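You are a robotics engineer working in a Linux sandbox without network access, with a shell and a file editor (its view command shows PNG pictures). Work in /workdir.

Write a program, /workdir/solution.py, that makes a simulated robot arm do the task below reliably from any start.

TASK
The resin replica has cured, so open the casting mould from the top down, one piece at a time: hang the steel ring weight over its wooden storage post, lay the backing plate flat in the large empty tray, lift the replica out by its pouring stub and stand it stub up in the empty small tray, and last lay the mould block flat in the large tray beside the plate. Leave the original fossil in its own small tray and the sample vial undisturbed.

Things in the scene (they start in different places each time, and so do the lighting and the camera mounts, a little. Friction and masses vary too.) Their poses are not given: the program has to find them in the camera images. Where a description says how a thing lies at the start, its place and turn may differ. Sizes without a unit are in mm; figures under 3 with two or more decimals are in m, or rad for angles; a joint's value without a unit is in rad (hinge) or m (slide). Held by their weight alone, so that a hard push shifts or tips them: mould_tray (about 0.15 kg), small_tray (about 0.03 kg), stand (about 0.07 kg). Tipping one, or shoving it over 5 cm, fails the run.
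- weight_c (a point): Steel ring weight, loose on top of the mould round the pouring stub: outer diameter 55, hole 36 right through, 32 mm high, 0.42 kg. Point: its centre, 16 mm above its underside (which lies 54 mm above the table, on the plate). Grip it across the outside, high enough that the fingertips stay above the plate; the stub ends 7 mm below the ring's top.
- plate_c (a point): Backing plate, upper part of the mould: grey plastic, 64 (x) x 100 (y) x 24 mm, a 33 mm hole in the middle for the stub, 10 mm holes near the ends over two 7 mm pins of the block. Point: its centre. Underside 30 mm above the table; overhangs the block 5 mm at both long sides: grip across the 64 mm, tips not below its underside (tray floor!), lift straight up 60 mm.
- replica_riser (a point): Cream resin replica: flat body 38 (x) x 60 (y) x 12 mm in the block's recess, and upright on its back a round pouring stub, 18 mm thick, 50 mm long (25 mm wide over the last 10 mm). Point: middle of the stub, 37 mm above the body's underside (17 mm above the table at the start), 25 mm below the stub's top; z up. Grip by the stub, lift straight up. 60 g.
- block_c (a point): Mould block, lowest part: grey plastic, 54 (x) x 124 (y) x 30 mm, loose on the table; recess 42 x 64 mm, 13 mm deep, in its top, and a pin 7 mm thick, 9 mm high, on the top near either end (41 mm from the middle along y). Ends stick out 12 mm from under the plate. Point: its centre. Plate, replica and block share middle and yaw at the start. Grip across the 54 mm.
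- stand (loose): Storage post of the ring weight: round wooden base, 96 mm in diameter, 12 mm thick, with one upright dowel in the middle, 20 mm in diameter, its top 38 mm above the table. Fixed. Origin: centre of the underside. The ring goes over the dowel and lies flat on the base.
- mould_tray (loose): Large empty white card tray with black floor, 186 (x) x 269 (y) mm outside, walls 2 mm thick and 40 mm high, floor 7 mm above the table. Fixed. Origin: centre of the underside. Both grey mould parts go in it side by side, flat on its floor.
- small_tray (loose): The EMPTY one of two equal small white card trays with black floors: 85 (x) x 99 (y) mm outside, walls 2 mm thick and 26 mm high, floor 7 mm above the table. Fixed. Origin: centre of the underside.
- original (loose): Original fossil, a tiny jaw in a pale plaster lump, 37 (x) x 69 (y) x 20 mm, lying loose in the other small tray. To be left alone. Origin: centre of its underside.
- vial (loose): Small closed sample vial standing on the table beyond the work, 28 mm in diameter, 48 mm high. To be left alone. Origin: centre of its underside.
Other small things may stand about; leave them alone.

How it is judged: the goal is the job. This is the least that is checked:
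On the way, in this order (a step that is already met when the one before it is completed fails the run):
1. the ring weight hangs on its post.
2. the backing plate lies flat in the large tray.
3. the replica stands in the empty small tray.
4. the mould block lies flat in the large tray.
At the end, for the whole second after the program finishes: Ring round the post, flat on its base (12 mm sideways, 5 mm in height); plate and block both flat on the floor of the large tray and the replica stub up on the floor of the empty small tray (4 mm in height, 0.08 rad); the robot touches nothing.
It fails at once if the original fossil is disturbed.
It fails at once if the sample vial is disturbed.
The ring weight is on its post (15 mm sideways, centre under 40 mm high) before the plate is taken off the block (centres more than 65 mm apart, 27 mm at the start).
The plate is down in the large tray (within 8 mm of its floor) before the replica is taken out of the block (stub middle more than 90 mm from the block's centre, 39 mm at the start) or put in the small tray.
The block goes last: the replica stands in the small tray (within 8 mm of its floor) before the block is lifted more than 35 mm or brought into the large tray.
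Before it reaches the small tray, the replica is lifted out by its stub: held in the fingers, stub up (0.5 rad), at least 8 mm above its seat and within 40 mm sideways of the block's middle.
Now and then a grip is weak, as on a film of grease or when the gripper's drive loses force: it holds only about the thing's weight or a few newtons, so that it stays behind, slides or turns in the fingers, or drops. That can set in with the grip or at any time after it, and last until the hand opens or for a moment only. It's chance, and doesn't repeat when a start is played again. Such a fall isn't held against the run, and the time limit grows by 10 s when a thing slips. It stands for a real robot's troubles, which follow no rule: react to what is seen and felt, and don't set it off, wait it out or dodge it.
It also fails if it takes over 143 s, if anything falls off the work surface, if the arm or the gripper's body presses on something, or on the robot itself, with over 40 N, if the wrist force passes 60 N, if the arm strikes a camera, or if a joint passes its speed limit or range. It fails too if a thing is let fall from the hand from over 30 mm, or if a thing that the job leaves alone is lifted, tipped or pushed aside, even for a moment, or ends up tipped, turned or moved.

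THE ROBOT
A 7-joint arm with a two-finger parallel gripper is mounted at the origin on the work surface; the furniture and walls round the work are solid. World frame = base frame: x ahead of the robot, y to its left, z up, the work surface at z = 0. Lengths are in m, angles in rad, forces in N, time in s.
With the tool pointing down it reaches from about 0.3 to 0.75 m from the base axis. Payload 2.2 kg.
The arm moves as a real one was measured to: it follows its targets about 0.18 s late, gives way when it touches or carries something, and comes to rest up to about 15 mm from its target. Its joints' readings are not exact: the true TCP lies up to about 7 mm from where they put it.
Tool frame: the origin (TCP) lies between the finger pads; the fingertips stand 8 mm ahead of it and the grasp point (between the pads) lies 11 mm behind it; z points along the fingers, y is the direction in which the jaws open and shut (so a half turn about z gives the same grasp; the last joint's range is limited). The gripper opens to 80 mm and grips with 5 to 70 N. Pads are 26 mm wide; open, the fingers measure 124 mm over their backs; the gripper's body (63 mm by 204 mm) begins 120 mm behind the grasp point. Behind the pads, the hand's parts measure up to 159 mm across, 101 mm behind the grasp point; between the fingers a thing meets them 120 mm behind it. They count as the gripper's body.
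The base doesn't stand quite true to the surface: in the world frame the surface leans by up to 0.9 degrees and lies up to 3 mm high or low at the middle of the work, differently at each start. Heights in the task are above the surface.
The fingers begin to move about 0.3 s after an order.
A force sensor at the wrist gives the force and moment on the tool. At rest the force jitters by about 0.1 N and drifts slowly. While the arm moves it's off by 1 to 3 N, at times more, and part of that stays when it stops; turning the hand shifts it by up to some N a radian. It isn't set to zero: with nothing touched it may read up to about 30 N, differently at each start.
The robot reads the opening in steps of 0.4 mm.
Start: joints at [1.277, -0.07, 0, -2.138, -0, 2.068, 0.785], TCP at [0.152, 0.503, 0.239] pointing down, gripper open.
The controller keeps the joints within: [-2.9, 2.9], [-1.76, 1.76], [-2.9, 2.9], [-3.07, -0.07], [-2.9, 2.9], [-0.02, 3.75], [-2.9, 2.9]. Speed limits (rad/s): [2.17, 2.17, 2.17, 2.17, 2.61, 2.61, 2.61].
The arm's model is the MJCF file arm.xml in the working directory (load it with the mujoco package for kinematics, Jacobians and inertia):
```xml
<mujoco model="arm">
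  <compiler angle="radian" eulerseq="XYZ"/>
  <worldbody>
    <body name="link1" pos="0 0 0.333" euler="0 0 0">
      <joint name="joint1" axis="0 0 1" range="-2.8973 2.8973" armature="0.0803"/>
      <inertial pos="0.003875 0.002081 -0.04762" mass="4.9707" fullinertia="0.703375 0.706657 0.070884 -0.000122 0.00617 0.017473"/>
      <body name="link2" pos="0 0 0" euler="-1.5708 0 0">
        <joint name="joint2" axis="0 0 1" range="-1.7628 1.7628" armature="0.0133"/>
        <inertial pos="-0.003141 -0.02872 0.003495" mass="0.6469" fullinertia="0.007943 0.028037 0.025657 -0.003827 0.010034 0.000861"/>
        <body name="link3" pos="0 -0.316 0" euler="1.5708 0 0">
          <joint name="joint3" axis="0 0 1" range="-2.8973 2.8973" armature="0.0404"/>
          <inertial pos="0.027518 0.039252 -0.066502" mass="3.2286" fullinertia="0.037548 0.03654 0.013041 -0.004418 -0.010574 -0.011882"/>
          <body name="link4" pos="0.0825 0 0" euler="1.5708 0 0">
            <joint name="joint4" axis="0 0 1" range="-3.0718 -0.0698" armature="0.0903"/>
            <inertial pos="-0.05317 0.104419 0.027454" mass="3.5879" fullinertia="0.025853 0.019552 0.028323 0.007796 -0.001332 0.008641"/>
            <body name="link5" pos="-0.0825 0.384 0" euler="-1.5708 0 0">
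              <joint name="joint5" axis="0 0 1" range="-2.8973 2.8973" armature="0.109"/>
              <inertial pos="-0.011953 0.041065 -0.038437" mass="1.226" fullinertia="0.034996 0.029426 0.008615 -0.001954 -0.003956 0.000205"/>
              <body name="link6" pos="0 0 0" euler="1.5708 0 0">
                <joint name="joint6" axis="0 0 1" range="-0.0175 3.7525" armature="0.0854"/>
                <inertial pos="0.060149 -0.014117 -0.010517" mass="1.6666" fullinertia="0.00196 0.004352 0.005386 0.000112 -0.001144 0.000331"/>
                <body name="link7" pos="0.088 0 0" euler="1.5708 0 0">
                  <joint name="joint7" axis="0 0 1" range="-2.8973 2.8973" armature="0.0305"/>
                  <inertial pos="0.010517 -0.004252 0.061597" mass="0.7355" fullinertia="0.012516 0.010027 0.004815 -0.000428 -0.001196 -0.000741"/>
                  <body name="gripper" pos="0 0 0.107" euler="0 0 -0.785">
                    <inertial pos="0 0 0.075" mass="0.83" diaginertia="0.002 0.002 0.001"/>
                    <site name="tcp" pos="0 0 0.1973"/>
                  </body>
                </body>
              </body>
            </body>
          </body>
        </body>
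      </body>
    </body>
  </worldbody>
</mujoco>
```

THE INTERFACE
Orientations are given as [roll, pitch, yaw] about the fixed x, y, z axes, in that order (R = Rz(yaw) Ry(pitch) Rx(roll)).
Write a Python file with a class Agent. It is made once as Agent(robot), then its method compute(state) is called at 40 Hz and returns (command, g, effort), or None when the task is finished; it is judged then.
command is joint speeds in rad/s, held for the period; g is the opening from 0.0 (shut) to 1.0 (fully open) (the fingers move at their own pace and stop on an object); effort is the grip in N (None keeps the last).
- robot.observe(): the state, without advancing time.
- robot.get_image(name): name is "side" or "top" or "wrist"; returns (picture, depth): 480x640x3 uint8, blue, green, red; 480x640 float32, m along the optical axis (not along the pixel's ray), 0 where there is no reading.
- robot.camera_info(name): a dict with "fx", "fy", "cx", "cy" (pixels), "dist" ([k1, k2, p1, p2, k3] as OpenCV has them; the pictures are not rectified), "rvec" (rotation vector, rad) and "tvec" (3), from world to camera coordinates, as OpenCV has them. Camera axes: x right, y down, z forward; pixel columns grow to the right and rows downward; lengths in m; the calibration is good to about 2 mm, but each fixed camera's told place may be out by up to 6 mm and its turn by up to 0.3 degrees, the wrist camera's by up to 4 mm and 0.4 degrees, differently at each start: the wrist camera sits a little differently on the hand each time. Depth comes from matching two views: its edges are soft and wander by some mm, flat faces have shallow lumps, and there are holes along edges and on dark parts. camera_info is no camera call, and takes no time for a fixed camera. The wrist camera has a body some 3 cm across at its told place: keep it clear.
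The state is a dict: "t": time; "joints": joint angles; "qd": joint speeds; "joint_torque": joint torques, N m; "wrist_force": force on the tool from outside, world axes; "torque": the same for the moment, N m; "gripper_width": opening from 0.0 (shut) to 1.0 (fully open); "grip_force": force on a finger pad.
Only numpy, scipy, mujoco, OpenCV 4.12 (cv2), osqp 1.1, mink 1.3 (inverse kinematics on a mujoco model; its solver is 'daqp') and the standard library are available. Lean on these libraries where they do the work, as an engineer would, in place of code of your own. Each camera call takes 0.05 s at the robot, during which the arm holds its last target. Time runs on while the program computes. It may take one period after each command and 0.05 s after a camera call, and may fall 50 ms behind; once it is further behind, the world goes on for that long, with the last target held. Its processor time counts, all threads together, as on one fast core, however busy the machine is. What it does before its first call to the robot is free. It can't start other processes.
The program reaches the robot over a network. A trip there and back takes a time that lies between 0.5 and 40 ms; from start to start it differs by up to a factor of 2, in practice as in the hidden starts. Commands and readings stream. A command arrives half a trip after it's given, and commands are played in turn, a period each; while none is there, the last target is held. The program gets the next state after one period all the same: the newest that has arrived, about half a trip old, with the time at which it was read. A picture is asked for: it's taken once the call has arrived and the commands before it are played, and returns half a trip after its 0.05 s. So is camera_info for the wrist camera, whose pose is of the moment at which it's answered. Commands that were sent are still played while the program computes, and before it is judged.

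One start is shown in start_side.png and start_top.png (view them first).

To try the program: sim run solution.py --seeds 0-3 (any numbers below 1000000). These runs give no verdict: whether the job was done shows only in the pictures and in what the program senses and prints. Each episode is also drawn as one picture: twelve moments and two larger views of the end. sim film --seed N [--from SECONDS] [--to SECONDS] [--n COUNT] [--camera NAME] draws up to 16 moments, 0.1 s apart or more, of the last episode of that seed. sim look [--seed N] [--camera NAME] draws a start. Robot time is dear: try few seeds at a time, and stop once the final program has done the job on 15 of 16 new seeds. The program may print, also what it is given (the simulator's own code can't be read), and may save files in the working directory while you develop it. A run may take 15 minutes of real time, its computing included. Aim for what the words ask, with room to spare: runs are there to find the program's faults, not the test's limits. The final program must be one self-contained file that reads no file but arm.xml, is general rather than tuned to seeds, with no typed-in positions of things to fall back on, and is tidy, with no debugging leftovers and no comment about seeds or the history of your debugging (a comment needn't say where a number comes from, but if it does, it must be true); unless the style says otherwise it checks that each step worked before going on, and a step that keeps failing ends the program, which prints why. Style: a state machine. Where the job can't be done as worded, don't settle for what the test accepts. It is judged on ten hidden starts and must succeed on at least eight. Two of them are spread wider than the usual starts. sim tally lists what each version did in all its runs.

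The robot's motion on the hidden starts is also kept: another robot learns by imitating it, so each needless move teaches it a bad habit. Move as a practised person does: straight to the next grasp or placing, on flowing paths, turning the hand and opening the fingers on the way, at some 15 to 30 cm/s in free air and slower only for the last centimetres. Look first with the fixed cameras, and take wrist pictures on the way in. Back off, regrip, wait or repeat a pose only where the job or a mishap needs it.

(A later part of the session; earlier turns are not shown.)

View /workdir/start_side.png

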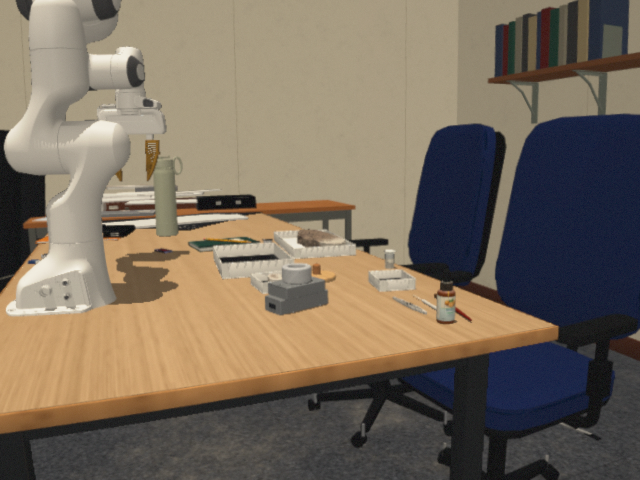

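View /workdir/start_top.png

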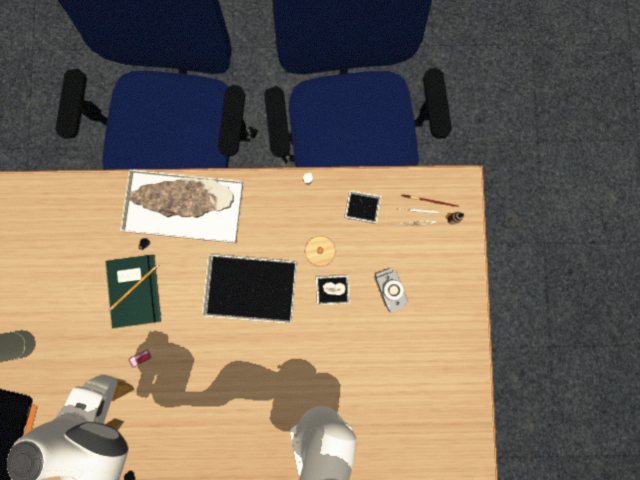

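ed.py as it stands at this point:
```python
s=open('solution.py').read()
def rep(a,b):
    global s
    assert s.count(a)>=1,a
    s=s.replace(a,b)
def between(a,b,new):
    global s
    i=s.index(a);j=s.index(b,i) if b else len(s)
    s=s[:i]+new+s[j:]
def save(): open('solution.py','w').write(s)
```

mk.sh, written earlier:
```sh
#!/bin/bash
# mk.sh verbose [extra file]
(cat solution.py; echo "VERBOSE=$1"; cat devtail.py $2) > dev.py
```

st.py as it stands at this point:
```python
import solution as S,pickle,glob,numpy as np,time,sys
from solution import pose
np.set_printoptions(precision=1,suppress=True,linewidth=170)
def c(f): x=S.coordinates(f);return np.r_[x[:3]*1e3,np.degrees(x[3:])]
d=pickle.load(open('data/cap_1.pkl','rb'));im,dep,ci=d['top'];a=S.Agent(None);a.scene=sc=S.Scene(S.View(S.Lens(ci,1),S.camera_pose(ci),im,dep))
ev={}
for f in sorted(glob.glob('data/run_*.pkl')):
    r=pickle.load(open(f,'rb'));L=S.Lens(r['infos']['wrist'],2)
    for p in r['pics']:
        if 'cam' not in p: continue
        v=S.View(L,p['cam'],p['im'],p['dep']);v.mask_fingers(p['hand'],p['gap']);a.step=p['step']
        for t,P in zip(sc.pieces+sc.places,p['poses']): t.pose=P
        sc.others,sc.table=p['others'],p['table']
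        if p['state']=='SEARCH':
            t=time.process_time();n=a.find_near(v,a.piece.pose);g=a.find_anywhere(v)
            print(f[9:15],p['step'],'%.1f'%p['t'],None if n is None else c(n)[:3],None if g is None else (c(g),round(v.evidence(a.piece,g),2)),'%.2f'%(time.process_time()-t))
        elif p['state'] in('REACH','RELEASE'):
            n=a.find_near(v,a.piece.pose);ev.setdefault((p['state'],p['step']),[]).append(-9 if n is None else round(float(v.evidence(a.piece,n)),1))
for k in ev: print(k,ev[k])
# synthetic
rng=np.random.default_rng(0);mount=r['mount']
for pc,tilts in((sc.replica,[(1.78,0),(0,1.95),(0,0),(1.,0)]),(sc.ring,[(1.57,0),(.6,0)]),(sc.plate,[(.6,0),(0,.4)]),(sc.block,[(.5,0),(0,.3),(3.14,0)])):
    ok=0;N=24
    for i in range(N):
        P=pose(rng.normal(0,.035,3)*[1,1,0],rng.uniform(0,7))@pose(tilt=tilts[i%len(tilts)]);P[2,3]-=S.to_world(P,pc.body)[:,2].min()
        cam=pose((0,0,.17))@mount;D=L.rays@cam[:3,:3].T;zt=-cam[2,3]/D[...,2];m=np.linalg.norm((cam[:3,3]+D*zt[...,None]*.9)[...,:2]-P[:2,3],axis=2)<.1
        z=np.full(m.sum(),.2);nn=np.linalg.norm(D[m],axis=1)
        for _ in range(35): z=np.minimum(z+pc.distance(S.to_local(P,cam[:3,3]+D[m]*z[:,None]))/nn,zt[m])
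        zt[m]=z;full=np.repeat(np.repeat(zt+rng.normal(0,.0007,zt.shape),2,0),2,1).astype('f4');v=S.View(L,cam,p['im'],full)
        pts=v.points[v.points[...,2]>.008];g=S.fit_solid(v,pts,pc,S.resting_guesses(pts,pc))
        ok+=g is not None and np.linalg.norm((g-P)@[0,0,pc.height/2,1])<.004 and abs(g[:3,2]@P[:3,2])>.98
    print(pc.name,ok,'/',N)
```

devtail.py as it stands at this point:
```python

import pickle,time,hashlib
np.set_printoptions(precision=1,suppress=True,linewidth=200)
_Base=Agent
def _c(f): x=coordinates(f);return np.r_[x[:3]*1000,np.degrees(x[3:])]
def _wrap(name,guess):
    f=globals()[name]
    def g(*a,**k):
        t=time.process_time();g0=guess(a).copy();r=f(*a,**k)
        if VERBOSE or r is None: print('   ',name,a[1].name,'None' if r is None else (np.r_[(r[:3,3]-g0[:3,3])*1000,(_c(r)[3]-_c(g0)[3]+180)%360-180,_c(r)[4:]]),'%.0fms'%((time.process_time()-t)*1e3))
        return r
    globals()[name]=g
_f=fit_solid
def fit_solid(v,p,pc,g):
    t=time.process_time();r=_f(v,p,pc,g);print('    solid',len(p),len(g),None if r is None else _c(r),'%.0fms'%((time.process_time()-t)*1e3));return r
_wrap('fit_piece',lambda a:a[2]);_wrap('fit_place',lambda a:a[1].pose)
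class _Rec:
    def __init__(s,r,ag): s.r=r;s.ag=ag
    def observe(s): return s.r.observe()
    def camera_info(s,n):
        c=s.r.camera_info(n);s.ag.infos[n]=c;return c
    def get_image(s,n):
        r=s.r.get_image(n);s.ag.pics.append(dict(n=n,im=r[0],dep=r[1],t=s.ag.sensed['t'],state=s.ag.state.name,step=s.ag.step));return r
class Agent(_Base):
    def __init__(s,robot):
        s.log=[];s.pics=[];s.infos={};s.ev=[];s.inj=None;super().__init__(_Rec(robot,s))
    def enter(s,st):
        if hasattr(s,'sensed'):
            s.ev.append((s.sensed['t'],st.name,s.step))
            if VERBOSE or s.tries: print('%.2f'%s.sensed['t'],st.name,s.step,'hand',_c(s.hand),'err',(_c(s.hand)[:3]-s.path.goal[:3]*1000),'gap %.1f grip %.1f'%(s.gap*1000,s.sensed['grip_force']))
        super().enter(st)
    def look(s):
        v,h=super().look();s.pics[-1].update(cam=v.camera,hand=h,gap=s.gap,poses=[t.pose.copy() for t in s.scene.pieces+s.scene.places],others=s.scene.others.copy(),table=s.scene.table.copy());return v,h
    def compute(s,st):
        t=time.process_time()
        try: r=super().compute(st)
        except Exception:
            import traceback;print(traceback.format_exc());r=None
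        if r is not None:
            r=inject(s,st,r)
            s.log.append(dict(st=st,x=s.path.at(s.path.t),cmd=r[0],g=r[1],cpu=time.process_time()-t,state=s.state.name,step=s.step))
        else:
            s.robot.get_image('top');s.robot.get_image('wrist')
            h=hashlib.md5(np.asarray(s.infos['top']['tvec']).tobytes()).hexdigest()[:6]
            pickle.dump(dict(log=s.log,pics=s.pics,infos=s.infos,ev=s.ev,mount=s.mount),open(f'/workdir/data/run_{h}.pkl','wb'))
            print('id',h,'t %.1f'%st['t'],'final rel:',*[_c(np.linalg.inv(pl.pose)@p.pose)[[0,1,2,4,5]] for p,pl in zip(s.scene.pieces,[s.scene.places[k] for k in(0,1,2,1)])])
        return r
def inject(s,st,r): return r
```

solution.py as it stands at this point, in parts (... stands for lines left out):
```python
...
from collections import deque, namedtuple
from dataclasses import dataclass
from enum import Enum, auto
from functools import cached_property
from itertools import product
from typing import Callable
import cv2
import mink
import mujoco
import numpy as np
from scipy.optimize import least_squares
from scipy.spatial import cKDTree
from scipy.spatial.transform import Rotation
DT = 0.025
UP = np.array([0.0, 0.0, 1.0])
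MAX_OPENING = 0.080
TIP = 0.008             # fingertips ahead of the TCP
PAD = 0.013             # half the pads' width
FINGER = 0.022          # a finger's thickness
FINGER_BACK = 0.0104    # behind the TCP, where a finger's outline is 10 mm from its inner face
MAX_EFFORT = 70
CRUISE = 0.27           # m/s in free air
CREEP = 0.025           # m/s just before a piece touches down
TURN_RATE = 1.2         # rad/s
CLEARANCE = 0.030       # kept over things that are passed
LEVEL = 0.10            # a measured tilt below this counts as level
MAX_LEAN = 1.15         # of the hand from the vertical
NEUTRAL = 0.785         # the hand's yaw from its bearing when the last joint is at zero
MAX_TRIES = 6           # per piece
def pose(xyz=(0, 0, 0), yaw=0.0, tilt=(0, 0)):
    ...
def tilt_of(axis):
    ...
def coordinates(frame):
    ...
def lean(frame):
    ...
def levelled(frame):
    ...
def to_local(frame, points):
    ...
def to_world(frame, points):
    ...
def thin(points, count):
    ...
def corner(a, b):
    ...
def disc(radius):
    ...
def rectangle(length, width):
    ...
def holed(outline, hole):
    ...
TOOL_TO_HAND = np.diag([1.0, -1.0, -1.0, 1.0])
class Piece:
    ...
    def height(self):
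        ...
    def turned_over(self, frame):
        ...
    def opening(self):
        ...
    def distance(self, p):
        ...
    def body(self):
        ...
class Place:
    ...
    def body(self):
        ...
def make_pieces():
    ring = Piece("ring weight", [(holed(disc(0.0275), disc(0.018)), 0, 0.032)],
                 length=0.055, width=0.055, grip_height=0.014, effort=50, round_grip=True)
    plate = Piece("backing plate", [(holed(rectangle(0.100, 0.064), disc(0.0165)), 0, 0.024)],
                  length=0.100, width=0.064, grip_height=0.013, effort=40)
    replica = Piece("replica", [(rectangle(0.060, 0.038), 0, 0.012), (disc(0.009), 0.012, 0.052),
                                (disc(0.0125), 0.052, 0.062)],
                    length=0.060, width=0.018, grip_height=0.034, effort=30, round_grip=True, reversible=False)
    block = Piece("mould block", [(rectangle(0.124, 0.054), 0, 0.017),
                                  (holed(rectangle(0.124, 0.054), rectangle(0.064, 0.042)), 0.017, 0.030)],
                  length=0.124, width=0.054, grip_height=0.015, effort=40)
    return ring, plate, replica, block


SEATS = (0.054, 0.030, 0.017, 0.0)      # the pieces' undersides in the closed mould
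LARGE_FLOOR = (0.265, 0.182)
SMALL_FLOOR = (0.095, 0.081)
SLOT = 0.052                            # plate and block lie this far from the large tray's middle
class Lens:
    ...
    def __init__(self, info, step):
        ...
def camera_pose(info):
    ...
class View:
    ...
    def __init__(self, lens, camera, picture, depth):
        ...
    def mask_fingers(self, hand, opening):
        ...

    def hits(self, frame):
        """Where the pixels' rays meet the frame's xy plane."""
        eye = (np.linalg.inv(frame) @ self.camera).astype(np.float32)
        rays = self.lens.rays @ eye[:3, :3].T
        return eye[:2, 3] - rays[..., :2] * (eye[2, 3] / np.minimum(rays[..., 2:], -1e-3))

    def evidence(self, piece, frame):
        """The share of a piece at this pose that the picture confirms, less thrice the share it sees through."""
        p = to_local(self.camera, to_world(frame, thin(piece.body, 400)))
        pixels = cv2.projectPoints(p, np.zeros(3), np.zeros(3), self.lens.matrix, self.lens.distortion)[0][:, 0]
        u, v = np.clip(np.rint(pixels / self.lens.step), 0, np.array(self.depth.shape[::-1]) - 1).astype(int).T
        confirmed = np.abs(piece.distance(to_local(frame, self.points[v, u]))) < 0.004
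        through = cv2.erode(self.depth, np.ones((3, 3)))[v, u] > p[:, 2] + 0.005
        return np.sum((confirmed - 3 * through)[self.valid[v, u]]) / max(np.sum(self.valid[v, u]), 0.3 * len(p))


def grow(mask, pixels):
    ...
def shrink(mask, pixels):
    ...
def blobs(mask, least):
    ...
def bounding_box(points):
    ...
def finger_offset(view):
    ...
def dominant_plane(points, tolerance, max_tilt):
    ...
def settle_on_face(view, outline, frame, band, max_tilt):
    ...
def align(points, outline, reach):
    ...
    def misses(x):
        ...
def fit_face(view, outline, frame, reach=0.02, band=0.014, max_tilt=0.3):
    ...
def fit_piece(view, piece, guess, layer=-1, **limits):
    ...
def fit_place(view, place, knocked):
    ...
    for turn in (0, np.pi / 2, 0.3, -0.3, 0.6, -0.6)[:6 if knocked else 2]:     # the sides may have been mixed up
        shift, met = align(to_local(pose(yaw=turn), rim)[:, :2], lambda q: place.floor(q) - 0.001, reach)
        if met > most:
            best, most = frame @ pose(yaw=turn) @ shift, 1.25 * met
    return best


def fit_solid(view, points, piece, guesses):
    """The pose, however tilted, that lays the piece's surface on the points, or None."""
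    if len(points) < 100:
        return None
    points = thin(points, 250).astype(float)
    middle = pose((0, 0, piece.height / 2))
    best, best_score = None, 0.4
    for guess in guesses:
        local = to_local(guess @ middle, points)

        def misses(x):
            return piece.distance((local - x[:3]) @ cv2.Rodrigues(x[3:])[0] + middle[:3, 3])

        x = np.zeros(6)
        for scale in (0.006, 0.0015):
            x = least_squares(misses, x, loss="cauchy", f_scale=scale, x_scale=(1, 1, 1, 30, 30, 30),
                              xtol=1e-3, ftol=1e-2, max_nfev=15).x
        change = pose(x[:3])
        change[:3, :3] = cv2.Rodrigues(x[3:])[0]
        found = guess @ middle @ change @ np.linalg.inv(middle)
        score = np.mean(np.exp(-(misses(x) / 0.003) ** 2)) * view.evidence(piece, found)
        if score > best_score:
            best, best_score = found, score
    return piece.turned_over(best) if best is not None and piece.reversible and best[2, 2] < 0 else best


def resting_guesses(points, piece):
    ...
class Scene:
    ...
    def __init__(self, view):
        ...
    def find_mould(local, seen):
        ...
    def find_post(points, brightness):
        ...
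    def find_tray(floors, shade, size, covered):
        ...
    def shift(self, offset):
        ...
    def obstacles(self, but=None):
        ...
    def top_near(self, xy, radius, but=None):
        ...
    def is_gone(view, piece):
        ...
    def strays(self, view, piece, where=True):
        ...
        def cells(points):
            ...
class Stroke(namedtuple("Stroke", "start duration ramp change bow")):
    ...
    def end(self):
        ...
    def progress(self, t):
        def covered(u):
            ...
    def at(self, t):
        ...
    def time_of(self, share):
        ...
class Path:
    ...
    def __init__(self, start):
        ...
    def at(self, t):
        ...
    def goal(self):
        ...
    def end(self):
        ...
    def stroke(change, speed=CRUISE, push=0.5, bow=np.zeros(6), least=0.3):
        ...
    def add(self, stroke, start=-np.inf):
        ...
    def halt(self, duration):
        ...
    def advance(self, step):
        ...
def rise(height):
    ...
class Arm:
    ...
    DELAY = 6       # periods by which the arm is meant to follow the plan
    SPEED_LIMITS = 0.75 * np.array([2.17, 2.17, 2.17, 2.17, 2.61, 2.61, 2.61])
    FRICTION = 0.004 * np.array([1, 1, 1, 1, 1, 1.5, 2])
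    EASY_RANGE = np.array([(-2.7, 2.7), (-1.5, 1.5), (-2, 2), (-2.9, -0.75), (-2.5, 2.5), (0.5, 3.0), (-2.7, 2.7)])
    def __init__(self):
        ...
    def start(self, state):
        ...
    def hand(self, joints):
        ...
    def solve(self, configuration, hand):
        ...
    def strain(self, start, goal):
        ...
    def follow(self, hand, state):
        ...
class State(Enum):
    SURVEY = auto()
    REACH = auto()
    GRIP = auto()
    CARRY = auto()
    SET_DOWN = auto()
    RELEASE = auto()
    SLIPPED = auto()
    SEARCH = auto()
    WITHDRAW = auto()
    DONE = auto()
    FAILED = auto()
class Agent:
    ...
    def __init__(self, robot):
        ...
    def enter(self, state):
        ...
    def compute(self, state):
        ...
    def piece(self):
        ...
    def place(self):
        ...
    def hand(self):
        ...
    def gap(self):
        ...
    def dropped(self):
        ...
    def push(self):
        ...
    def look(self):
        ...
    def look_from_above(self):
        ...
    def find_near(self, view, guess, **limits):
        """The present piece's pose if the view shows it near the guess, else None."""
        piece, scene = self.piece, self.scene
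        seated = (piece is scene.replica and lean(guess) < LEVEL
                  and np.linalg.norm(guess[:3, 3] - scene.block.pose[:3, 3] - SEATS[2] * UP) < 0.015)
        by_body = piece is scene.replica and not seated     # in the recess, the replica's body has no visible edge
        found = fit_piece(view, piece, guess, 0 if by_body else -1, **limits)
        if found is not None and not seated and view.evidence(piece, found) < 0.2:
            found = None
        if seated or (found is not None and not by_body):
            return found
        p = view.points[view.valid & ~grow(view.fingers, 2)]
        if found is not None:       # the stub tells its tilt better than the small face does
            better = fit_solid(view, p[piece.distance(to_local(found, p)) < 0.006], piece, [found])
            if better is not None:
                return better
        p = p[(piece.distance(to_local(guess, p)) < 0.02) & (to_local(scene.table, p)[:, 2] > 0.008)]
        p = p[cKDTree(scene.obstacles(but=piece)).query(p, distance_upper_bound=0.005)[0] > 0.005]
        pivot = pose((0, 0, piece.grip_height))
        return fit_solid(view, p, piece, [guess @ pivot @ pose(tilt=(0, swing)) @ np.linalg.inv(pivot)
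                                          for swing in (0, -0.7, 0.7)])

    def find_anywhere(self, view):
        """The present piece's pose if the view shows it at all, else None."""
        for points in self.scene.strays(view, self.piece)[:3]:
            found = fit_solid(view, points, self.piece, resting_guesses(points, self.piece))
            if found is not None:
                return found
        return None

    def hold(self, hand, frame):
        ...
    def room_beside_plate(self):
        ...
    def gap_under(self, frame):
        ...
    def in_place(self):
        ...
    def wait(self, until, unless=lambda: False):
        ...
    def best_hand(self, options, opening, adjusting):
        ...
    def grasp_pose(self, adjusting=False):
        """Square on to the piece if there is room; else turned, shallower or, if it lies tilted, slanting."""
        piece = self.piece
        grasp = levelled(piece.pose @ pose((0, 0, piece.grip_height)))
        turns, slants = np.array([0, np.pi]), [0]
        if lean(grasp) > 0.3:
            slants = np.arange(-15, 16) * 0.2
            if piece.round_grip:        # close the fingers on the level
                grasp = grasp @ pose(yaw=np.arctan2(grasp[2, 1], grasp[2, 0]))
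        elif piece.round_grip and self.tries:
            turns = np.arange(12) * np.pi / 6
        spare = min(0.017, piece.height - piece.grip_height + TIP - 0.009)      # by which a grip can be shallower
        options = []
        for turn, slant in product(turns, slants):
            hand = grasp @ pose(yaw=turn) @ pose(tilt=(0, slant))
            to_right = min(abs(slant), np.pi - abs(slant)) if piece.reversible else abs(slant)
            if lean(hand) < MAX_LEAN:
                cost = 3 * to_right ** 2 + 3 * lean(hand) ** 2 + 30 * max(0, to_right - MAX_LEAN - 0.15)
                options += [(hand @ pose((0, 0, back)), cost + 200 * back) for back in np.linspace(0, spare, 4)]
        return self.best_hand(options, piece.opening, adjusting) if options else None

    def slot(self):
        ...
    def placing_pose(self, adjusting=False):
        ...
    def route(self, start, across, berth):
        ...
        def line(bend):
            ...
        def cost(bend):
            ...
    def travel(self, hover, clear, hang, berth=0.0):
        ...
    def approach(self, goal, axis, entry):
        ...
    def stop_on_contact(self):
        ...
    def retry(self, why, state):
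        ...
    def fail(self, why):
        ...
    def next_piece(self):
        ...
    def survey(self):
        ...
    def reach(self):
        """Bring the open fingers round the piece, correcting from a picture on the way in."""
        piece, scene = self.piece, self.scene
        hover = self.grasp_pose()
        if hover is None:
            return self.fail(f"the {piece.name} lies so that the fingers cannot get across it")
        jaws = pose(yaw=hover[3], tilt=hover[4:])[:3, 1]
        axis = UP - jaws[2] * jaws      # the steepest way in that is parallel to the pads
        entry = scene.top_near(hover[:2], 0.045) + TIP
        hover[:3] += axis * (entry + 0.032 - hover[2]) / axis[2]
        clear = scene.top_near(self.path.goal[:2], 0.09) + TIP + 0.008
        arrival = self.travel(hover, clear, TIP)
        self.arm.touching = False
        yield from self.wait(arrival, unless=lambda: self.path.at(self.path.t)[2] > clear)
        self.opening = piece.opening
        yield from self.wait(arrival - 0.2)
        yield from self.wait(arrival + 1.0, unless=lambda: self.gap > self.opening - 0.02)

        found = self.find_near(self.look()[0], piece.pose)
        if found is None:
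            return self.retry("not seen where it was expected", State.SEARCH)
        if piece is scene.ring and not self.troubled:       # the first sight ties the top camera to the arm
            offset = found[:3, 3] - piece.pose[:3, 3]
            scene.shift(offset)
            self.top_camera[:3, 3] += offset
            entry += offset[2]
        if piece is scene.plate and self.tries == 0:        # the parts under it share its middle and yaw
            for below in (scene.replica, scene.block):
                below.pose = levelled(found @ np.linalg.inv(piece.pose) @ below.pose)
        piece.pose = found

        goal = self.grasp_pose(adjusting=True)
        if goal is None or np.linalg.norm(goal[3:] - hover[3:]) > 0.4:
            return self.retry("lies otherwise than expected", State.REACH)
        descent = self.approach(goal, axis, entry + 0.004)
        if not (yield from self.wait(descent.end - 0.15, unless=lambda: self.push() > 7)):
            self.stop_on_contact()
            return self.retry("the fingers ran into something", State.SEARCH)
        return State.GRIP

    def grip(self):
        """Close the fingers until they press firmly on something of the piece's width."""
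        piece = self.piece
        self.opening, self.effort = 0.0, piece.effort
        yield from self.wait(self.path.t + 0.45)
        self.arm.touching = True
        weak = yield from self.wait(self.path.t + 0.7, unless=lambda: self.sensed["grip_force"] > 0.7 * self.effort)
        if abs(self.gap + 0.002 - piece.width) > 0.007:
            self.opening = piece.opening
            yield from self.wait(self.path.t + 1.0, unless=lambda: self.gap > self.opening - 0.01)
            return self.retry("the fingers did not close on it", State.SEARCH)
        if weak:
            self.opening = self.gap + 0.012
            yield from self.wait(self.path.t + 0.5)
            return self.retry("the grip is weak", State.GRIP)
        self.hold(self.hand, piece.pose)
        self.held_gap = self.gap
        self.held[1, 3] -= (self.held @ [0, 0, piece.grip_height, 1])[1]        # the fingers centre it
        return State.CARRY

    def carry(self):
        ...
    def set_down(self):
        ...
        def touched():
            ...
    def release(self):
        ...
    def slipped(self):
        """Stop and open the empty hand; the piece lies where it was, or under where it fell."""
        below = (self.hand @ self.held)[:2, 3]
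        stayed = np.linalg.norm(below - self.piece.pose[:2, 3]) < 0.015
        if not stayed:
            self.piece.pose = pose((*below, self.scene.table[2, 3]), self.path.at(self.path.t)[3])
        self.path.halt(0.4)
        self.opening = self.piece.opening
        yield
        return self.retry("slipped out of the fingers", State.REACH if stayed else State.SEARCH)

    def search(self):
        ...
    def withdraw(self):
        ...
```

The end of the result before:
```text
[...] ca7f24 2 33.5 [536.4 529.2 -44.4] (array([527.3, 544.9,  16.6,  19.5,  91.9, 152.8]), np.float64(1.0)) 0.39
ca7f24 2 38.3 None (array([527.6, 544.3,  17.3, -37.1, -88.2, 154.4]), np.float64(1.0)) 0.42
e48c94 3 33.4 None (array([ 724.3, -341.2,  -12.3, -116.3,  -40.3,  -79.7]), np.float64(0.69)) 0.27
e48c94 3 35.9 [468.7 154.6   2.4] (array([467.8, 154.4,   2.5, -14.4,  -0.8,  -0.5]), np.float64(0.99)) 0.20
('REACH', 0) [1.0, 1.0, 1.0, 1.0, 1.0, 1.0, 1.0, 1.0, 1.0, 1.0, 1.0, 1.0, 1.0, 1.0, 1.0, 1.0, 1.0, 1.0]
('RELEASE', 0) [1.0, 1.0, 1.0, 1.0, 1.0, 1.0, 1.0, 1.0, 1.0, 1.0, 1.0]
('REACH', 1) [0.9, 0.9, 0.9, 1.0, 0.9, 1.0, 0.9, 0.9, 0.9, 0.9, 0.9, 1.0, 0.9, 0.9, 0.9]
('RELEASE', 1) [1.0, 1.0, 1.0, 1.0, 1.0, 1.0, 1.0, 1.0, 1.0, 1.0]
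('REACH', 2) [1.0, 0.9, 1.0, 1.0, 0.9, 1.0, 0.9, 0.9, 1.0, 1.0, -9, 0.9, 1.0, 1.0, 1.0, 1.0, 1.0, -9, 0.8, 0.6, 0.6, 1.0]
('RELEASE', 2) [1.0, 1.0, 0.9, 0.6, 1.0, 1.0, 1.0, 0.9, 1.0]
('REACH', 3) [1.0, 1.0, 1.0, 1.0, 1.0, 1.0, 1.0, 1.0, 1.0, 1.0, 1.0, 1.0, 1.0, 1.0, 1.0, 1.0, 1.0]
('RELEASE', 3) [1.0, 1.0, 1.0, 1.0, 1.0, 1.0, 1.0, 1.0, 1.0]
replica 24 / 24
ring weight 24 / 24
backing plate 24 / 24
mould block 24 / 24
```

```bash
cd /workdir; python - <<'E'
from ed import *
rep("def evidence(self, piece, frame):","def evidence(self, piece, frame, table):")
rep('''less thrice the share it sees through."""
        p = to_local(self.camera, to_world(frame, thin(piece.body, 400)))
''','''less thrice the share it sees through."""
        body = to_world(frame, thin(piece.body, 400))
        if to_local(table, body)[:, 2].min() < -0.012:
            return 0.0
        p = to_local(self.camera, body)
''')
rep("def fit_solid(view, points, piece, guesses):","def fit_solid(view, points, piece, guesses, table):")
rep("view.evidence(piece, found)\n        if score","view.evidence(piece, found, table)\n        if score")
rep("view.evidence(piece, found) < 0.2","view.evidence(piece, found, scene.table) < 0.4")
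rep("piece, [found])","piece, [found], scene.table)")
rep("""        return fit_solid(view, p, piece, [guess @ pivot @ pose(tilt=(0, swing)) @ np.linalg.inv(pivot)
                                          for swing in (0, -0.7, 0.7)])""","""        swung = [guess @ pivot @ pose(tilt=(0, swing)) @ np.linalg.inv(pivot) for swing in (0, -0.7, 0.7)]
        return fit_solid(view, p, piece, swung, scene.table)""")
rep("resting_guesses(points, self.piece))","resting_guesses(points, self.piece), self.scene.table)")
rep("best, best_score = None, 0.4","best, best_score = None, 0.5")
save()
E
sed -i "s/v.evidence(a.piece,\(.\))/v.evidence(a.piece,\1,sc.table)/; s/S.resting_guesses(pts,pc))/S.resting_guesses(pts,pc),np.eye(4))/" st.py; sed -i "s/def fit_solid(v,p,pc,g):/def fit_solid(v,p,pc,g,tb):/; s/_f(v,p,pc,g)/_f(v,p,pc,g,tb)/; s/;print('    solid'/;(len(g)>1 or r is None) and print('    solid'/" devtail.py
OMP_NUM_THREADS=1 python st.py | cut -c1-150 | grep -v "\] (arr"; python - <<'E'
import solution as S,pickle,glob,numpy as np
R=[]
for f in glob.glob('data/run_*.pkl'):
    p=[p for p in pickle.load(open(f,'rb'))['pics'] if 'cam' in p][-1]
    R.append([round((np.linalg.inv(p['table'])@P)[2,3]*1e3-l) for P,l in zip(p['poses'][4:],(12,7,7))])
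print(R)
E
```

```text
1b2b06 0 9.3 None (array([ 626.8, -108.9,   41. ,  -71.7,   -6.1,   89.2]), np.float64(0.95)) 0.21
1b2b06 2 34.7 None (array([ 510.3, -252.7,   25.5,   18.8,  -97.2,  -33.3]), np.float64(0.96)) 0.23
48d125 0 9.4 None (array([ 660.2,  115. ,   35.1, -111.7,   52.7,  -71.8]), np.float64(0.96)) 0.21
48d125 2 45.3 None (array([ 551.4, -127.3,   27. ,  -75.3,   25.1,  -98.6]), np.float64(0.93)) 0.20
48d125 3 62.8 None (array([345.6,  20.5,   7.3,  -9.3,  -0.7,   0. ]), np.float64(0.99)) 0.22
5ac3b2 2 34.0 None (array([431. , 117.1,  25.8, -58.6,  52.4, -89.3]), np.float64(0.91)) 0.18
6376a4 3 40.0 None None 0.02
6e4aa6 2 24.2 None None 0.57
6e4aa6 2 27.3 None (array([ 556.4, -357.2,   22.6,  -94.8,    6.5,  100.5]), np.float64(0.98)) 0.21
a98903 0 5.4 None (array([425.6, 405.2,  61.6,  15.1,   0.9,  -0.7]), np.float64(1.0)) 0.25
a98903 2 35.0 None (array([422.9,  76.3,   9.4, 116.1,   0.7,  -1.1]), np.float64(0.98)) 0.23
a98903 3 45.0 None (array([ 505. ,  155.9,   17.7, -118.6,  -11.2,    5.5]), np.float64(0.98)) 0.23
ba0cb6 2 34.8 None (array([537.4,  71. ,  29.4,  75. ,  15.9,  61.1]), np.float64(0.92)) 0.23
ba0cb6 3 50.1 None (array([ 461.7, -229. ,    6.1,  140.8,   -0.8,    0. ]), np.float64(0.99)) 0.22
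ca7f24 2 24.5 None (array([ 460. ,  103.3,   34.8,   70.1, -108.8,   32.8]), np.float64(0.93)) 0.26
ca7f24 2 26.8 None (array([ 461.1,  102.8,   34.5, -103.4, -110.2,   31.2]), np.float64(0.94)) 0.22
ca7f24 2 29.7 None None 0.40
ca7f24 2 33.5 None None 0.36
ca7f24 2 38.3 None None 0.38
e48c94 3 33.4 None None 0.24
('REACH', 0) [1.0, 1.0, 1.0, 1.0, 1.0, 1.0, 1.0, 1.0, 1.0, 1.0, 1.0, 1.0, 1.0, 1.0, 1.0, 1.0, 1.0, 1.0]
('RELEASE', 0) [1.0, 1.0, 1.0, 1.0, 1.0, 1.0, 1.0, 1.0, 1.0, 1.0, 1.0]
('REACH', 1) [0.9, 0.9, 0.9, 1.0, 0.9, 1.0, 0.9, 0.9, 0.9, 0.9, 0.9, 1.0, 0.9, 0.9, 0.9]
('RELEASE', 1) [1.0, 1.0, 1.0, 1.0, 1.0, 1.0, 1.0, 1.0, 1.0, 1.0]
('REACH', 2) [1.0, 0.9, 1.0, 1.0, 0.9, 1.0, 0.9, 0.9, 1.0, 1.0, -9, 0.9, 1.0, 1.0, 1.0, 1.0, 1.0, -9, -9, -9, -9, 1.0]
('RELEASE', 2) [1.0, 1.0, 0.9, -9, 1.0, 1.0, 1.0, 0.9, 1.0]
('REACH', 3) [1.0, 1.0, 1.0, 1.0, 1.0, 1.0, 1.0, 1.0, 1.0, 1.0, 1.0, 1.0, 1.0, 1.0, 1.0, 1.0, 1.0]
('RELEASE', 3) [1.0, 1.0, 1.0, 1.0, 1.0, 1.0, 1.0, 1.0, 1.0]
replica 24 / 24
ring weight 24 / 24
backing plate 24 / 24
mould block 24 / 24
[[0, -2, -1], [1, 1, -1], [2, -2, -1], [-3, -2, 2], [-1, -1, 0], [0, 2, -6], [0, -3, -2], [0, 0, -1], [1, 1, -1], [0, 0, 0], [-6, -5, -2]]
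```

```bash
cd /workdir; sed -i "s/^STEPS.*/STEPS=(0,1,2,3);FR=(.15,.9)/" inj.py; ./mk.sh 0 inj.py; sim run dev.py --seeds 12-15 | cut -c1-150 | grep -v -e " CARRY " -e fit_piece -e " RELEASE " -e " 3 None" -e "slipped out"
```

```text
seed 12: stopped at 64.86 s: the program stopped with an error, or used up its computing time (64.86 s, 1.19 s of it while the program computed)
  peaks (forces smoothed over 0.04 s; joint_speed as a share of its limit): {'wrist_N': 6.25, 'joint_speed': 0.48}
  printed:
    Traceback (most recent call last):
      File "/workdir/dev.py", line 1291, in compute
        pickle.dump(dict(log=s.log,pics=s.pics,infos=s.infos,ev=s.ev,mount=s.mount),open(f'/workdir/data/run_{h}.pkl','wb'))
        ~~~~~~~~~~~^^^^^^^^^^^^^^^^^^^^^^^^^^^^^^^^^^^^^^^^^^^^^^^^^^^^^^^^^^^^^^^^^^^^^^^^^^^^^^^^^^^^^^^^^^^^^^^^^^^^^^^^^
    OSError: [Errno 27] File too large
    INJECT 0 0.41
    4.88 SEARCH 0 hand [542.8 221.5 128.7  -1.2  -0.2  -0.2] err [-49.1  63.8   3.9] gap 42.6 grip 0.0
        solid 1054 20 [519.5 357.2  16.8  -4.1  25.2  22. ] 104ms
    6.31 REACH 0 hand [538.9 227.3 170.7  -1.3   0.1   0.1] err [-1.3 -0.3  0.7] gap 80.1 grip 0.0
    8.61 GRIP 0 hand [524.6 350.9  39.4 -48.9   7.9   7.4] err [ 1.4 -0.3 10. ] gap 80.1 grip 0.0
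    11.47 SET_DOWN 0 hand [632.3  97.1 131.5 -48.2 -13.2 -12.2] err [-20.2  11.7  41.8] gap 51.9 grip 50.0
    INJECT 1 0.82
    20.62 SEARCH 1 hand [ 467.  -360.3  115.6   -5.1    0.     0.1] err [ 0.7 13.8 19.4] gap 53.1 grip 0.0
        solid 2316 3 [ 462.4 -329.6   13.3   -0.6   -1.3   -0.5] 28ms
    21.65 REACH 1 hand [ 466.4 -357.2  171.6   -5.4    0.2   -0.2] err [-0.3  1.6  1.6] gap 80.1 grip 0.0
    22.86 GRIP 1 hand [ 460.6 -330.5   37.7   -0.9   -0.2    0.4] err [-2.3 -0.5 11.4] gap 80.1 grip 0.0
    23.86 SLIPPED 1 hand [ 465.4 -330.5   49.5   -1.     0.1   -0.5] err [  2.1  38.1 -41. ] gap 52.7 grip 0.0
    23.88 REACH 1 hand [ 466.  -330.8   54.7   -1.     0.1   -0.6] err [  3.    8.1 -56.4] gap 48.0 grip 0.0
    25.53 GRIP 1 hand [ 464.1 -322.1   39.2   -0.8    0.     0.1] err [-1.4  0.5 12.5] gap 80.1 grip 0.0
    26.88 SET_DOWN 1 hand [ 460.2 -348.5   99.    -3.7   -0.1   -0.3] err [-2.8 20.1  9.7] gap 60.5 grip 40.0
    34.27 REACH 2 hand [451.4 402.1  96.6  -3.3   0.   -0.4] err [  0.3  31.1 -39. ] gap 3.9 grip 0.0
    35.70 GRIP 2 hand [448.3 405.8  63.3  -1.6   0.1   0.5] err [0.1 1.5 9.9] gap 44.1 grip 0.0
    INJECT 2 0.8
    38.40 SET_DOWN 2 hand [476.   54.6 116.6 -84.9   0.3   0. ] err [-4.1 17.3 22.1] gap 14.8 grip 16.0
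    38.75 SLIPPED 2 hand [475.9  39.3 102.4 -89.7   0.2  -0.2] err [-1.5  5.3 67.2] gap 8.2 grip 0.0
    38.77 SEARCH 2 hand [476.   38.8 100.2 -89.9   0.1  -0.1] err [-0.2  6.2 33.6] gap 5.9 grip 0.0
        solid 1174 20 [463.1  15.4  28.6 -93.1  -5.3 -72.3] 163ms
    39.92 REACH 2 hand [475.   42.3 170.8 -92.3   0.2  -0.1] err [-1.5  0.7  0.8] gap 79.3 grip 0.0
        solid 1828 3 [461.7  17.9  28.9 -93.4  -5.7 -71.4] 20ms
    42.87 GRIP 2 hand [426.7  19.9  50.5  -4.1  -0.5  -2.8] err [-2.8 -0.5 10.8] gap 44.1 grip 0.0
    45.97 SET_DOWN 2 hand [462.8  30.5 100.6  -4.    4.6  55.4] err [-3.6 -1.2  3.5] gap 13.7 grip 29.9
        solid 1842 3 [472.2  31.2  67.  -93.    1.1 -12.9] 20ms
    replica: is not seen lying in its place
    47.64 SEARCH 2 hand [465.8  29.   44.4  -5.2   3.6  57.4] err [0.  0.5 0.8] gap 24.2 grip 0.0
    INJECT 3 0.37
    56.00 SEARCH 3 hand [458.9 136.1 119.7  -2.6   0.1  -0.1] err [-4.  80.8  1. ] gap 43.0 grip 0.0
        solid 3371 20 [439.1 187.3   2.1 168.4  -1.1  -1.3] 144ms
    57.42 REACH 3 hand [456.2 142.3 169.3  -3.1  -0.    0.2] err [-1.1 -0.6 -0.7] gap 80.1 grip 0.0
    59.02 GRIP 3 hand [438.2 187.4  27.9 -10.9   0.1   0.1] err [-1.  -0.1 10.7] gap 80.1 grip 0.0
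    62.02 SET_DOWN 3 hand [ 471.1 -244.4  116.2   -5.4   -0.2   -0. ] err [-2.  15.4 25.5] gap 51.2 grip 40.0
    63.72 WITHDRAW 3 hand [ 478.8 -259.9   27.4   -5.8    0.2   -0.2] err [ 1.7 -0.1  0.9] gap 61.7 grip 0.0
    The mould is open and all four pieces are in their places.
    64.70 DONE 3 hand [ 475.7 -258.6  101.5   -5.5    0.    -0.3] err [-1.5  1.2  1.5] gap 69.1 grip 0.0
seed 13: ran (33.57 s, 0.42 s of it while the program computed)
  peaks (forces smoothed over 0.04 s; joint_speed as a share of its limit): {'wrist_N': 11.55, 'joint_speed': 0.49}
  printed:
    INJECT 0 0.88
    5.88 SEARCH 0 hand [572.5  63.   66.5 120.8  -0.    0.1] err [ 3.6  0.6 39.6] gap 43.4 grip 0.0
    INJECT 1 0.7
    INJECT 2 0.82
    22.93 SEARCH 2 hand [704.2  95.2 101.  -91.1   0.    0.5] err [ 7.4 13.  31.8] gap 7.4 grip 0.0
        solid 1348 3 [714.8  91.4  11.5 -79.7  -0.5  -0.5] 28ms
    INJECT 3 0.76
    30.53 SEARCH 3 hand [ 501.8 -280.8  102.7   -3.5   -0.     0.2] err [-0.7 11.1 10. ] gap 34.8 grip 0.0
    31.56 WITHDRAW 3 hand [ 500.1 -278.1  171.9   -2.7    0.2   -0.2] err [-0.9  1.6  1.9] gap 76.2 grip 0.0
    The mould is open and all four pieces are in their places.
    32.09 DONE 3 hand [ 500.1 -278.8  170.9   -2.9    0.1   -0. ] err [-0.9  0.9  0.9] gap 80.1 grip 0.0
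    id 44fab1 t 32.1 final rel: [-3.5 -3.6 -0.2 -0.7  0.6] [-52.   -1.9  -0.8  -0.1  -0. ] [  3.1 -13.2   0.   -0.3  -0.3] [46.8 17.8 -0.2 -0.   0.1]
seed 14: ran (60.39 s, 1.71 s of it while the program computed)
  peaks (forces smoothed over 0.04 s; joint_speed as a share of its limit): {'wrist_N': 7.39, 'joint_speed': 0.48}
  printed:
    INJECT 0 0.57
    5.71 SEARCH 0 hand [602.   31.5 128.4  73.8  -0.   -0.5] err [-30.4  76.7   5. ] gap 43.0 grip 0.0
        solid 1103 20 [554.7  73.5  31.8 137.7  73.5  48. ] 132ms
    7.13 REACH 0 hand [598.4  35.4 170.1  73.7   0.    0.1] err [-1.2 -0.3  0.1] gap 80.1 grip 0.0
        solid 1726 3 [551.1  72.1  29.6   7.   74.6  48.1] 28ms
    10.21 GRIP 0 hand [560.1  60.2  42.7 123.   36.4  23.4] err [ 1.4 -0.2 12.8] gap 80.1 grip 0.0
    13.96 SET_DOWN 0 hand [ 649.7 -105.2  115.9   79.   -31.     7.5] err [-3.9  6.3 22.1] gap 51.6 grip 50.0
        solid 3015 3 [ 649.6 -102.    99.5 -150.8   15.2   -1.2] 24ms
        solid 3611 3 [ 659.5 -118.9   17.6  -84.6    0.4   -1.6] 24ms
    INJECT 1 0.6
    22.97 SEARCH 1 hand [ 337.1 -107.3  130.7   25.1    0.1   -1.3] err [-20.6  82.    6.4] gap 53.1 grip 0.0
        solid 2732 20 [ 307.5  -54.1    0.9 -133.4   -1.3   -0.5] 112ms
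    24.42 REACH 1 hand [334.2 -99.9 170.1  18.3   0.1  -0.1] err [-1.4  1.5  0.1] gap 80.1 grip 0.0
    26.27 GRIP 1 hand [307.4 -51.1  27.6  47.2  -0.    0.2] err [-1.1 -0.4 13.1] gap 80.1 grip 0.0
    28.62 SET_DOWN 1 hand [ 411.3 -318.2  110.6    9.6    0.     0.2] err [-7.6 16.3 20.4] gap 61.3 grip 40.0
    INJECT 2 0.59
    37.39 SEARCH 2 hand [634.1 118.3 120.6  82.7   0.1  -0.2] err [-56.   37.4   1.8] gap 7.0 grip 0.0
        solid 1129 20 [589.2 159.1   2.9 -76.2  -0.9  -1.1] 132ms
    38.74 REACH 2 hand [627.  122.4 168.4  84.4   0.3   0.2] err [-2.4  0.9 -1.6] gap 80.1 grip 0.0
    40.49 GRIP 2 hand [585.9 160.7  47.   67.6   0.    0.1] err [-2.6 -1.1 10.9] gap 44.1 grip 0.0
    42.34 SET_DOWN 2 hand [665.3  94.6 115.4  56.1  -0.6  -0. ] err [-16.6   6.9  19.1] gap 15.2 grip 30.0
    INJECT 3 0.7
    50.70 SEARCH 3 hand [ 366.8 -167.1  115.2   13.    -0.4   -0.2] err [-38.1  65.7   2.1] gap 43.4 grip 0.0
        solid 3337 20 [ 328.9  -97.2    1.1 -144.4   -1.3   -0.8] 152ms
    52.10 REACH 3 hand [ 362.9 -159.8  169.9    6.5    0.1   -0.1] err [-1.8  1.6 -0.1] gap 80.1 grip 0.0
    54.04 GRIP 3 hand [328.3 -94.8  29.7  36.8  -0.2   0.1] err [-2.1 -0.4 12.9] gap 80.1 grip 0.0
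    56.07 SET_DOWN 3 hand [ 393.9 -211.9  108.9   10.9   -0.1    0.4] err [-12.2  15.6  19.6] gap 51.6 grip 40.0
    57.88 WITHDRAW 3 hand [ 406.1 -227.2   23.8    5.3   -0.1   -0.2] err [ 1.8 -0.3  0.8] gap 62.5 grip 0.0
    The mould is open and all four pieces are in their places.
    58.88 DONE 3 hand [ 403.2 -225.7  101.4    5.8    0.1   -0.3] err [-1.   1.2  1.4] gap 69.5 grip 0.0
    id ff6b96 t 58.9 final rel: [ 1.9 -3.8 -0.9  1.4 -0.5] [-53.   -0.2  -0.1  -0.1   0.1] [ 1.9 -5.3 -0.6 -2.3 -1. ] [54.8 -1.9 -0.4 -0.2 -0.1]
seed 15: stopped at 53.37 s: the program stopped with an error, or used up its computing time (53.37 s, 1.14 s of it while the program computed)
  peaks (forces smoothed over 0.04 s; joint_speed as a share of its limit): {'wrist_N': 15.83, 'joint_speed': 0.41}
  printed:
    Traceback (most recent call last):
      File "/workdir/dev.py", line 1291, in compute
        pickle.dump(dict(log=s.log,pics=s.pics,infos=s.infos,ev=s.ev,mount=s.mount),open(f'/workdir/data/run_{h}.pkl','wb'))
        ~~~~~~~~~~~^^^^^^^^^^^^^^^^^^^^^^^^^^^^^^^^^^^^^^^^^^^^^^^^^^^^^^^^^^^^^^^^^^^^^^^^^^^^^^^^^^^^^^^^^^^^^^^^^^^^^^^^^
    OSError: [Errno 27] File too large
    INJECT 0 0.43
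    6.47 SEARCH 0 hand [514.8  -6.1 124.2  10.6  -0.2  -0.4] err [-31.6 -75.7   5.1] gap 43.0 grip 0.0
        solid 1070 20 [492.9 -45.9   7.5 121.9  -0.2  -0.1] 162ms
    7.92 REACH 0 hand [508.8 -11.8 170.4  10.5   0.    0. ] err [-1.8  1.   0.4] gap 80.1 grip 0.0
    9.32 GRIP 0 hand [492.3 -45.3  50.5   2.2  -0.2   0.1] err [-1.2 -0.4 12.5] gap 80.1 grip 0.0
    11.39 SET_DOWN 0 hand [562.4 117.8 122.7   2.    0.1   0.1] err [ -8.7 -15.9  20.8] gap 50.0 grip 50.0
    INJECT 1 0.59
    18.73 SEARCH 1 hand [394.4 178.6 123.8  -3.3   0.   -0.9] err [  5.6 -84.    3.9] gap 53.1 grip 0.0
    INJECT 2 0.4
    24.91 SEARCH 2 hand [ 460.1 -101.9  116.1   56.3    0.1   -0.1] err [-14.7 -40.    1.1] gap 7.0 grip 0.0
    26.08 REACH 2 hand [ 459.1 -106.   171.4   77.8    0.1    0.1] err [-0.2 -0.1  1.4] gap 79.3 grip 0.0
    27.38 GRIP 2 hand [ 454.2 -115.1   44.7   79.8   -0.2    0.2] err [-1.2 -1.5 11.4] gap 44.1 grip 0.0
    29.80 SET_DOWN 2 hand [479.6 -42.5 103.5 144.2   0.1   0.1] err [-2.4 -4.3 14.9] gap 15.2 grip 30.0
    INJECT 3 0.7
    38.07 SEARCH 3 hand [386.1 275.9 112.2  -7.    0.4  -0. ] err [  2.2 -30.6  12.3] gap 43.4 grip 0.0
        solid 3352 20 [404.6 336.3  20.1  -7.1 -18.4   1.5] 152ms
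    39.14 REACH 3 hand [388.2 271.2 173.5  -8.2  -0.2  -0.3] err [ 0.9 -1.   3.5] gap 79.7 grip 0.0
    41.33 GRIP 3 hand [408.  347.4  43.2  -7.3 -18.6   1.7] err [2.1 4.4 8.7] gap 80.1 grip 0.0
    43.23 SET_DOWN 3 hand [388.2 299.2  98.5  -7.3  -2.6   0.3] err [0.9 2.9 9.1] gap 59.0 grip 38.6
    mould block: did not come down on the floor of its place
    45.46 SET_DOWN 3 hand [375.5 284.4  72.6  -7.3   0.3  -0.3] err [ 3.9  2.8 -5.5] gap 53.9 grip 39.9
    mould block: did not come down on the floor of its place
    47.74 SET_DOWN 3 hand [366.7 306.   80.9  -2.8   0.2  -0.4] err [ 3.5  2.8 -3.6] gap 53.9 grip 39.9
    mould block: did not come down on the floor of its place
    49.77 SET_DOWN 3 hand [357.1 290.9  74.2  -2.9   0.2  -0.5] err [ 3.5  1.7 -3.5] gap 53.9 grip 39.9
    mould block: did not come down on the floor of its place
    51.78 SET_DOWN 3 hand [347.4 283.5  74.   -3.2   0.3  -0.4] err [ 2.7  2.6 -3.4] gap 53.9 grip 40.0
    mould block: did not come down on the floor of its place
    Giving up: 6 tries with the mould block failed.
    53.21 FAILED 3 hand [330.6 288.9  29.5  -1.3  -0.1   0.2] err [-1.7 -0.8  1.1] gap 53.5 grip 40.0
seed 12 drawn, picture: /workdir/pics/film_53_12.png
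seed 13 drawn, picture: /workdir/pics/film_53_13.png
seed 14 drawn, picture: /workdir/pics/film_53_14.png
seed 15 drawn, picture: /workdir/pics/film_53_15.png
4 run
```

```bash
cd /workdir; rm data/run_*; sed -i "s/pics=s.pics,/pics=s.pics[-18:],/" devtail.py; sim film --seed 15 --from 38.5 --to 44.5 --n 12 --camera wrist
```

View /workdir/pics/part_3_15.png

```text
picture: /workdir/pics/part_3_15.png
```

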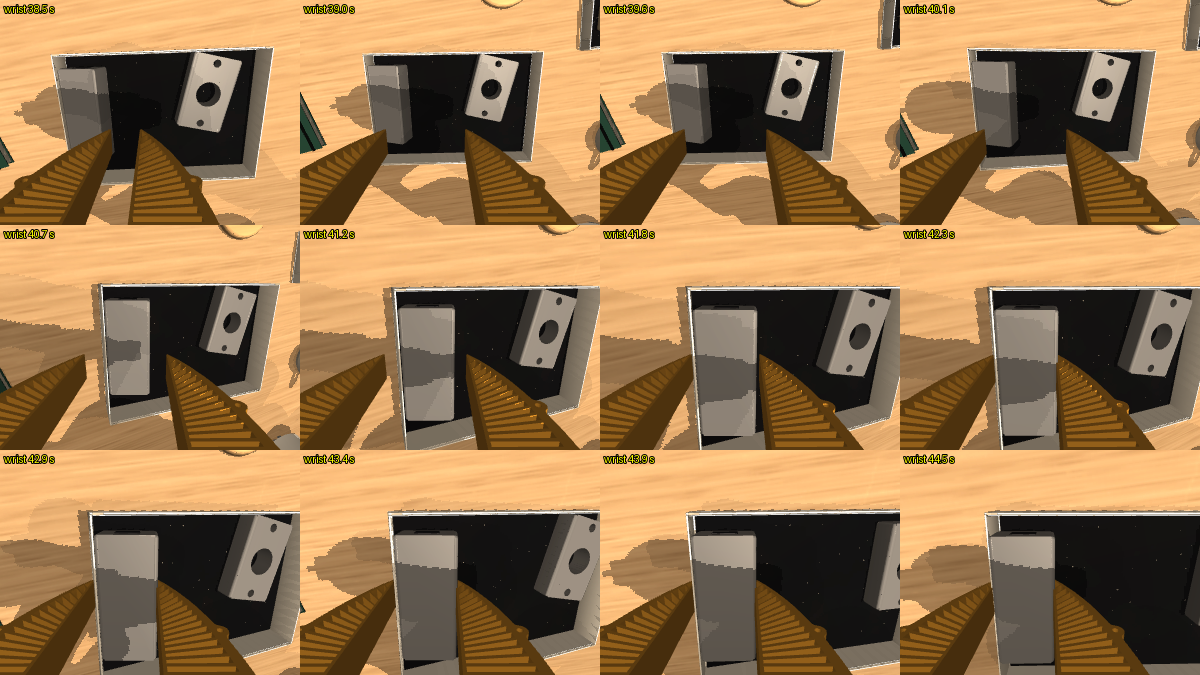

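```bash
cd /workdir; python - <<'E'
from ed import *
rep("grip_height=0.015, effort=40)","grip_height=0.015, effort=40, reversible=False)")
rep("if lean(hand) < MAX_LEAN:\n","if lean(hand) < MAX_LEAN and to_right < 2.1:\n")
rep("lies so that the fingers cannot get across it","lies so that the hand cannot grip and right it")
rep("if abs(self.gap + 0.002 - piece.width) > 0.007:","if not piece.width - 0.009 < self.gap < piece.width - 0.0005:       # the pads give a little")
rep('"the fingers did not close on it"','"the fingers did not close on it alone"')
save()
E
awk 'length>120' solution.py; sim run solution.py --seeds 200-203
```

```text
seed 200: ran (33.04 s, 0.23 s of it while the program computed)
  peaks (forces smoothed over 0.04 s; joint_speed as a share of its limit): {'wrist_N': 6.4, 'joint_speed': 0.56}
  printed:
    The mould is open and all four pieces are in their places.
seed 201: ran (34.46 s, 0.23 s of it while the program computed)
  peaks (forces smoothed over 0.04 s; joint_speed as a share of its limit): {'wrist_N': 6.71, 'joint_speed': 0.34}
  printed:
    The mould is open and all four pieces are in their places.
seed 202: ran (37.74 s, 0.26 s of it while the program computed)
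  peaks (forces smoothed over 0.04 s; joint_speed as a share of its limit): {'wrist_N': 10.0, 'joint_speed': 0.46}
  printed:
    The mould is open and all four pieces are in their places.
seed 203: ran (38.48 s, 0.24 s of it while the program computed)
  peaks (forces smoothed over 0.04 s; joint_speed as a share of its limit): {'wrist_N': 6.44, 'joint_speed': 0.58}
  printed:
    mould block: slipped out of the fingers
    The mould is open and all four pieces are in their places.
seed 200 drawn, picture: /workdir/pics/film_57_200.png
seed 201 drawn, picture: /workdir/pics/film_57_201.png
seed 202 drawn, picture: /workdir/pics/film_57_202.png
seed 203 drawn, picture: /workdir/pics/film_57_203.png
4 run
```

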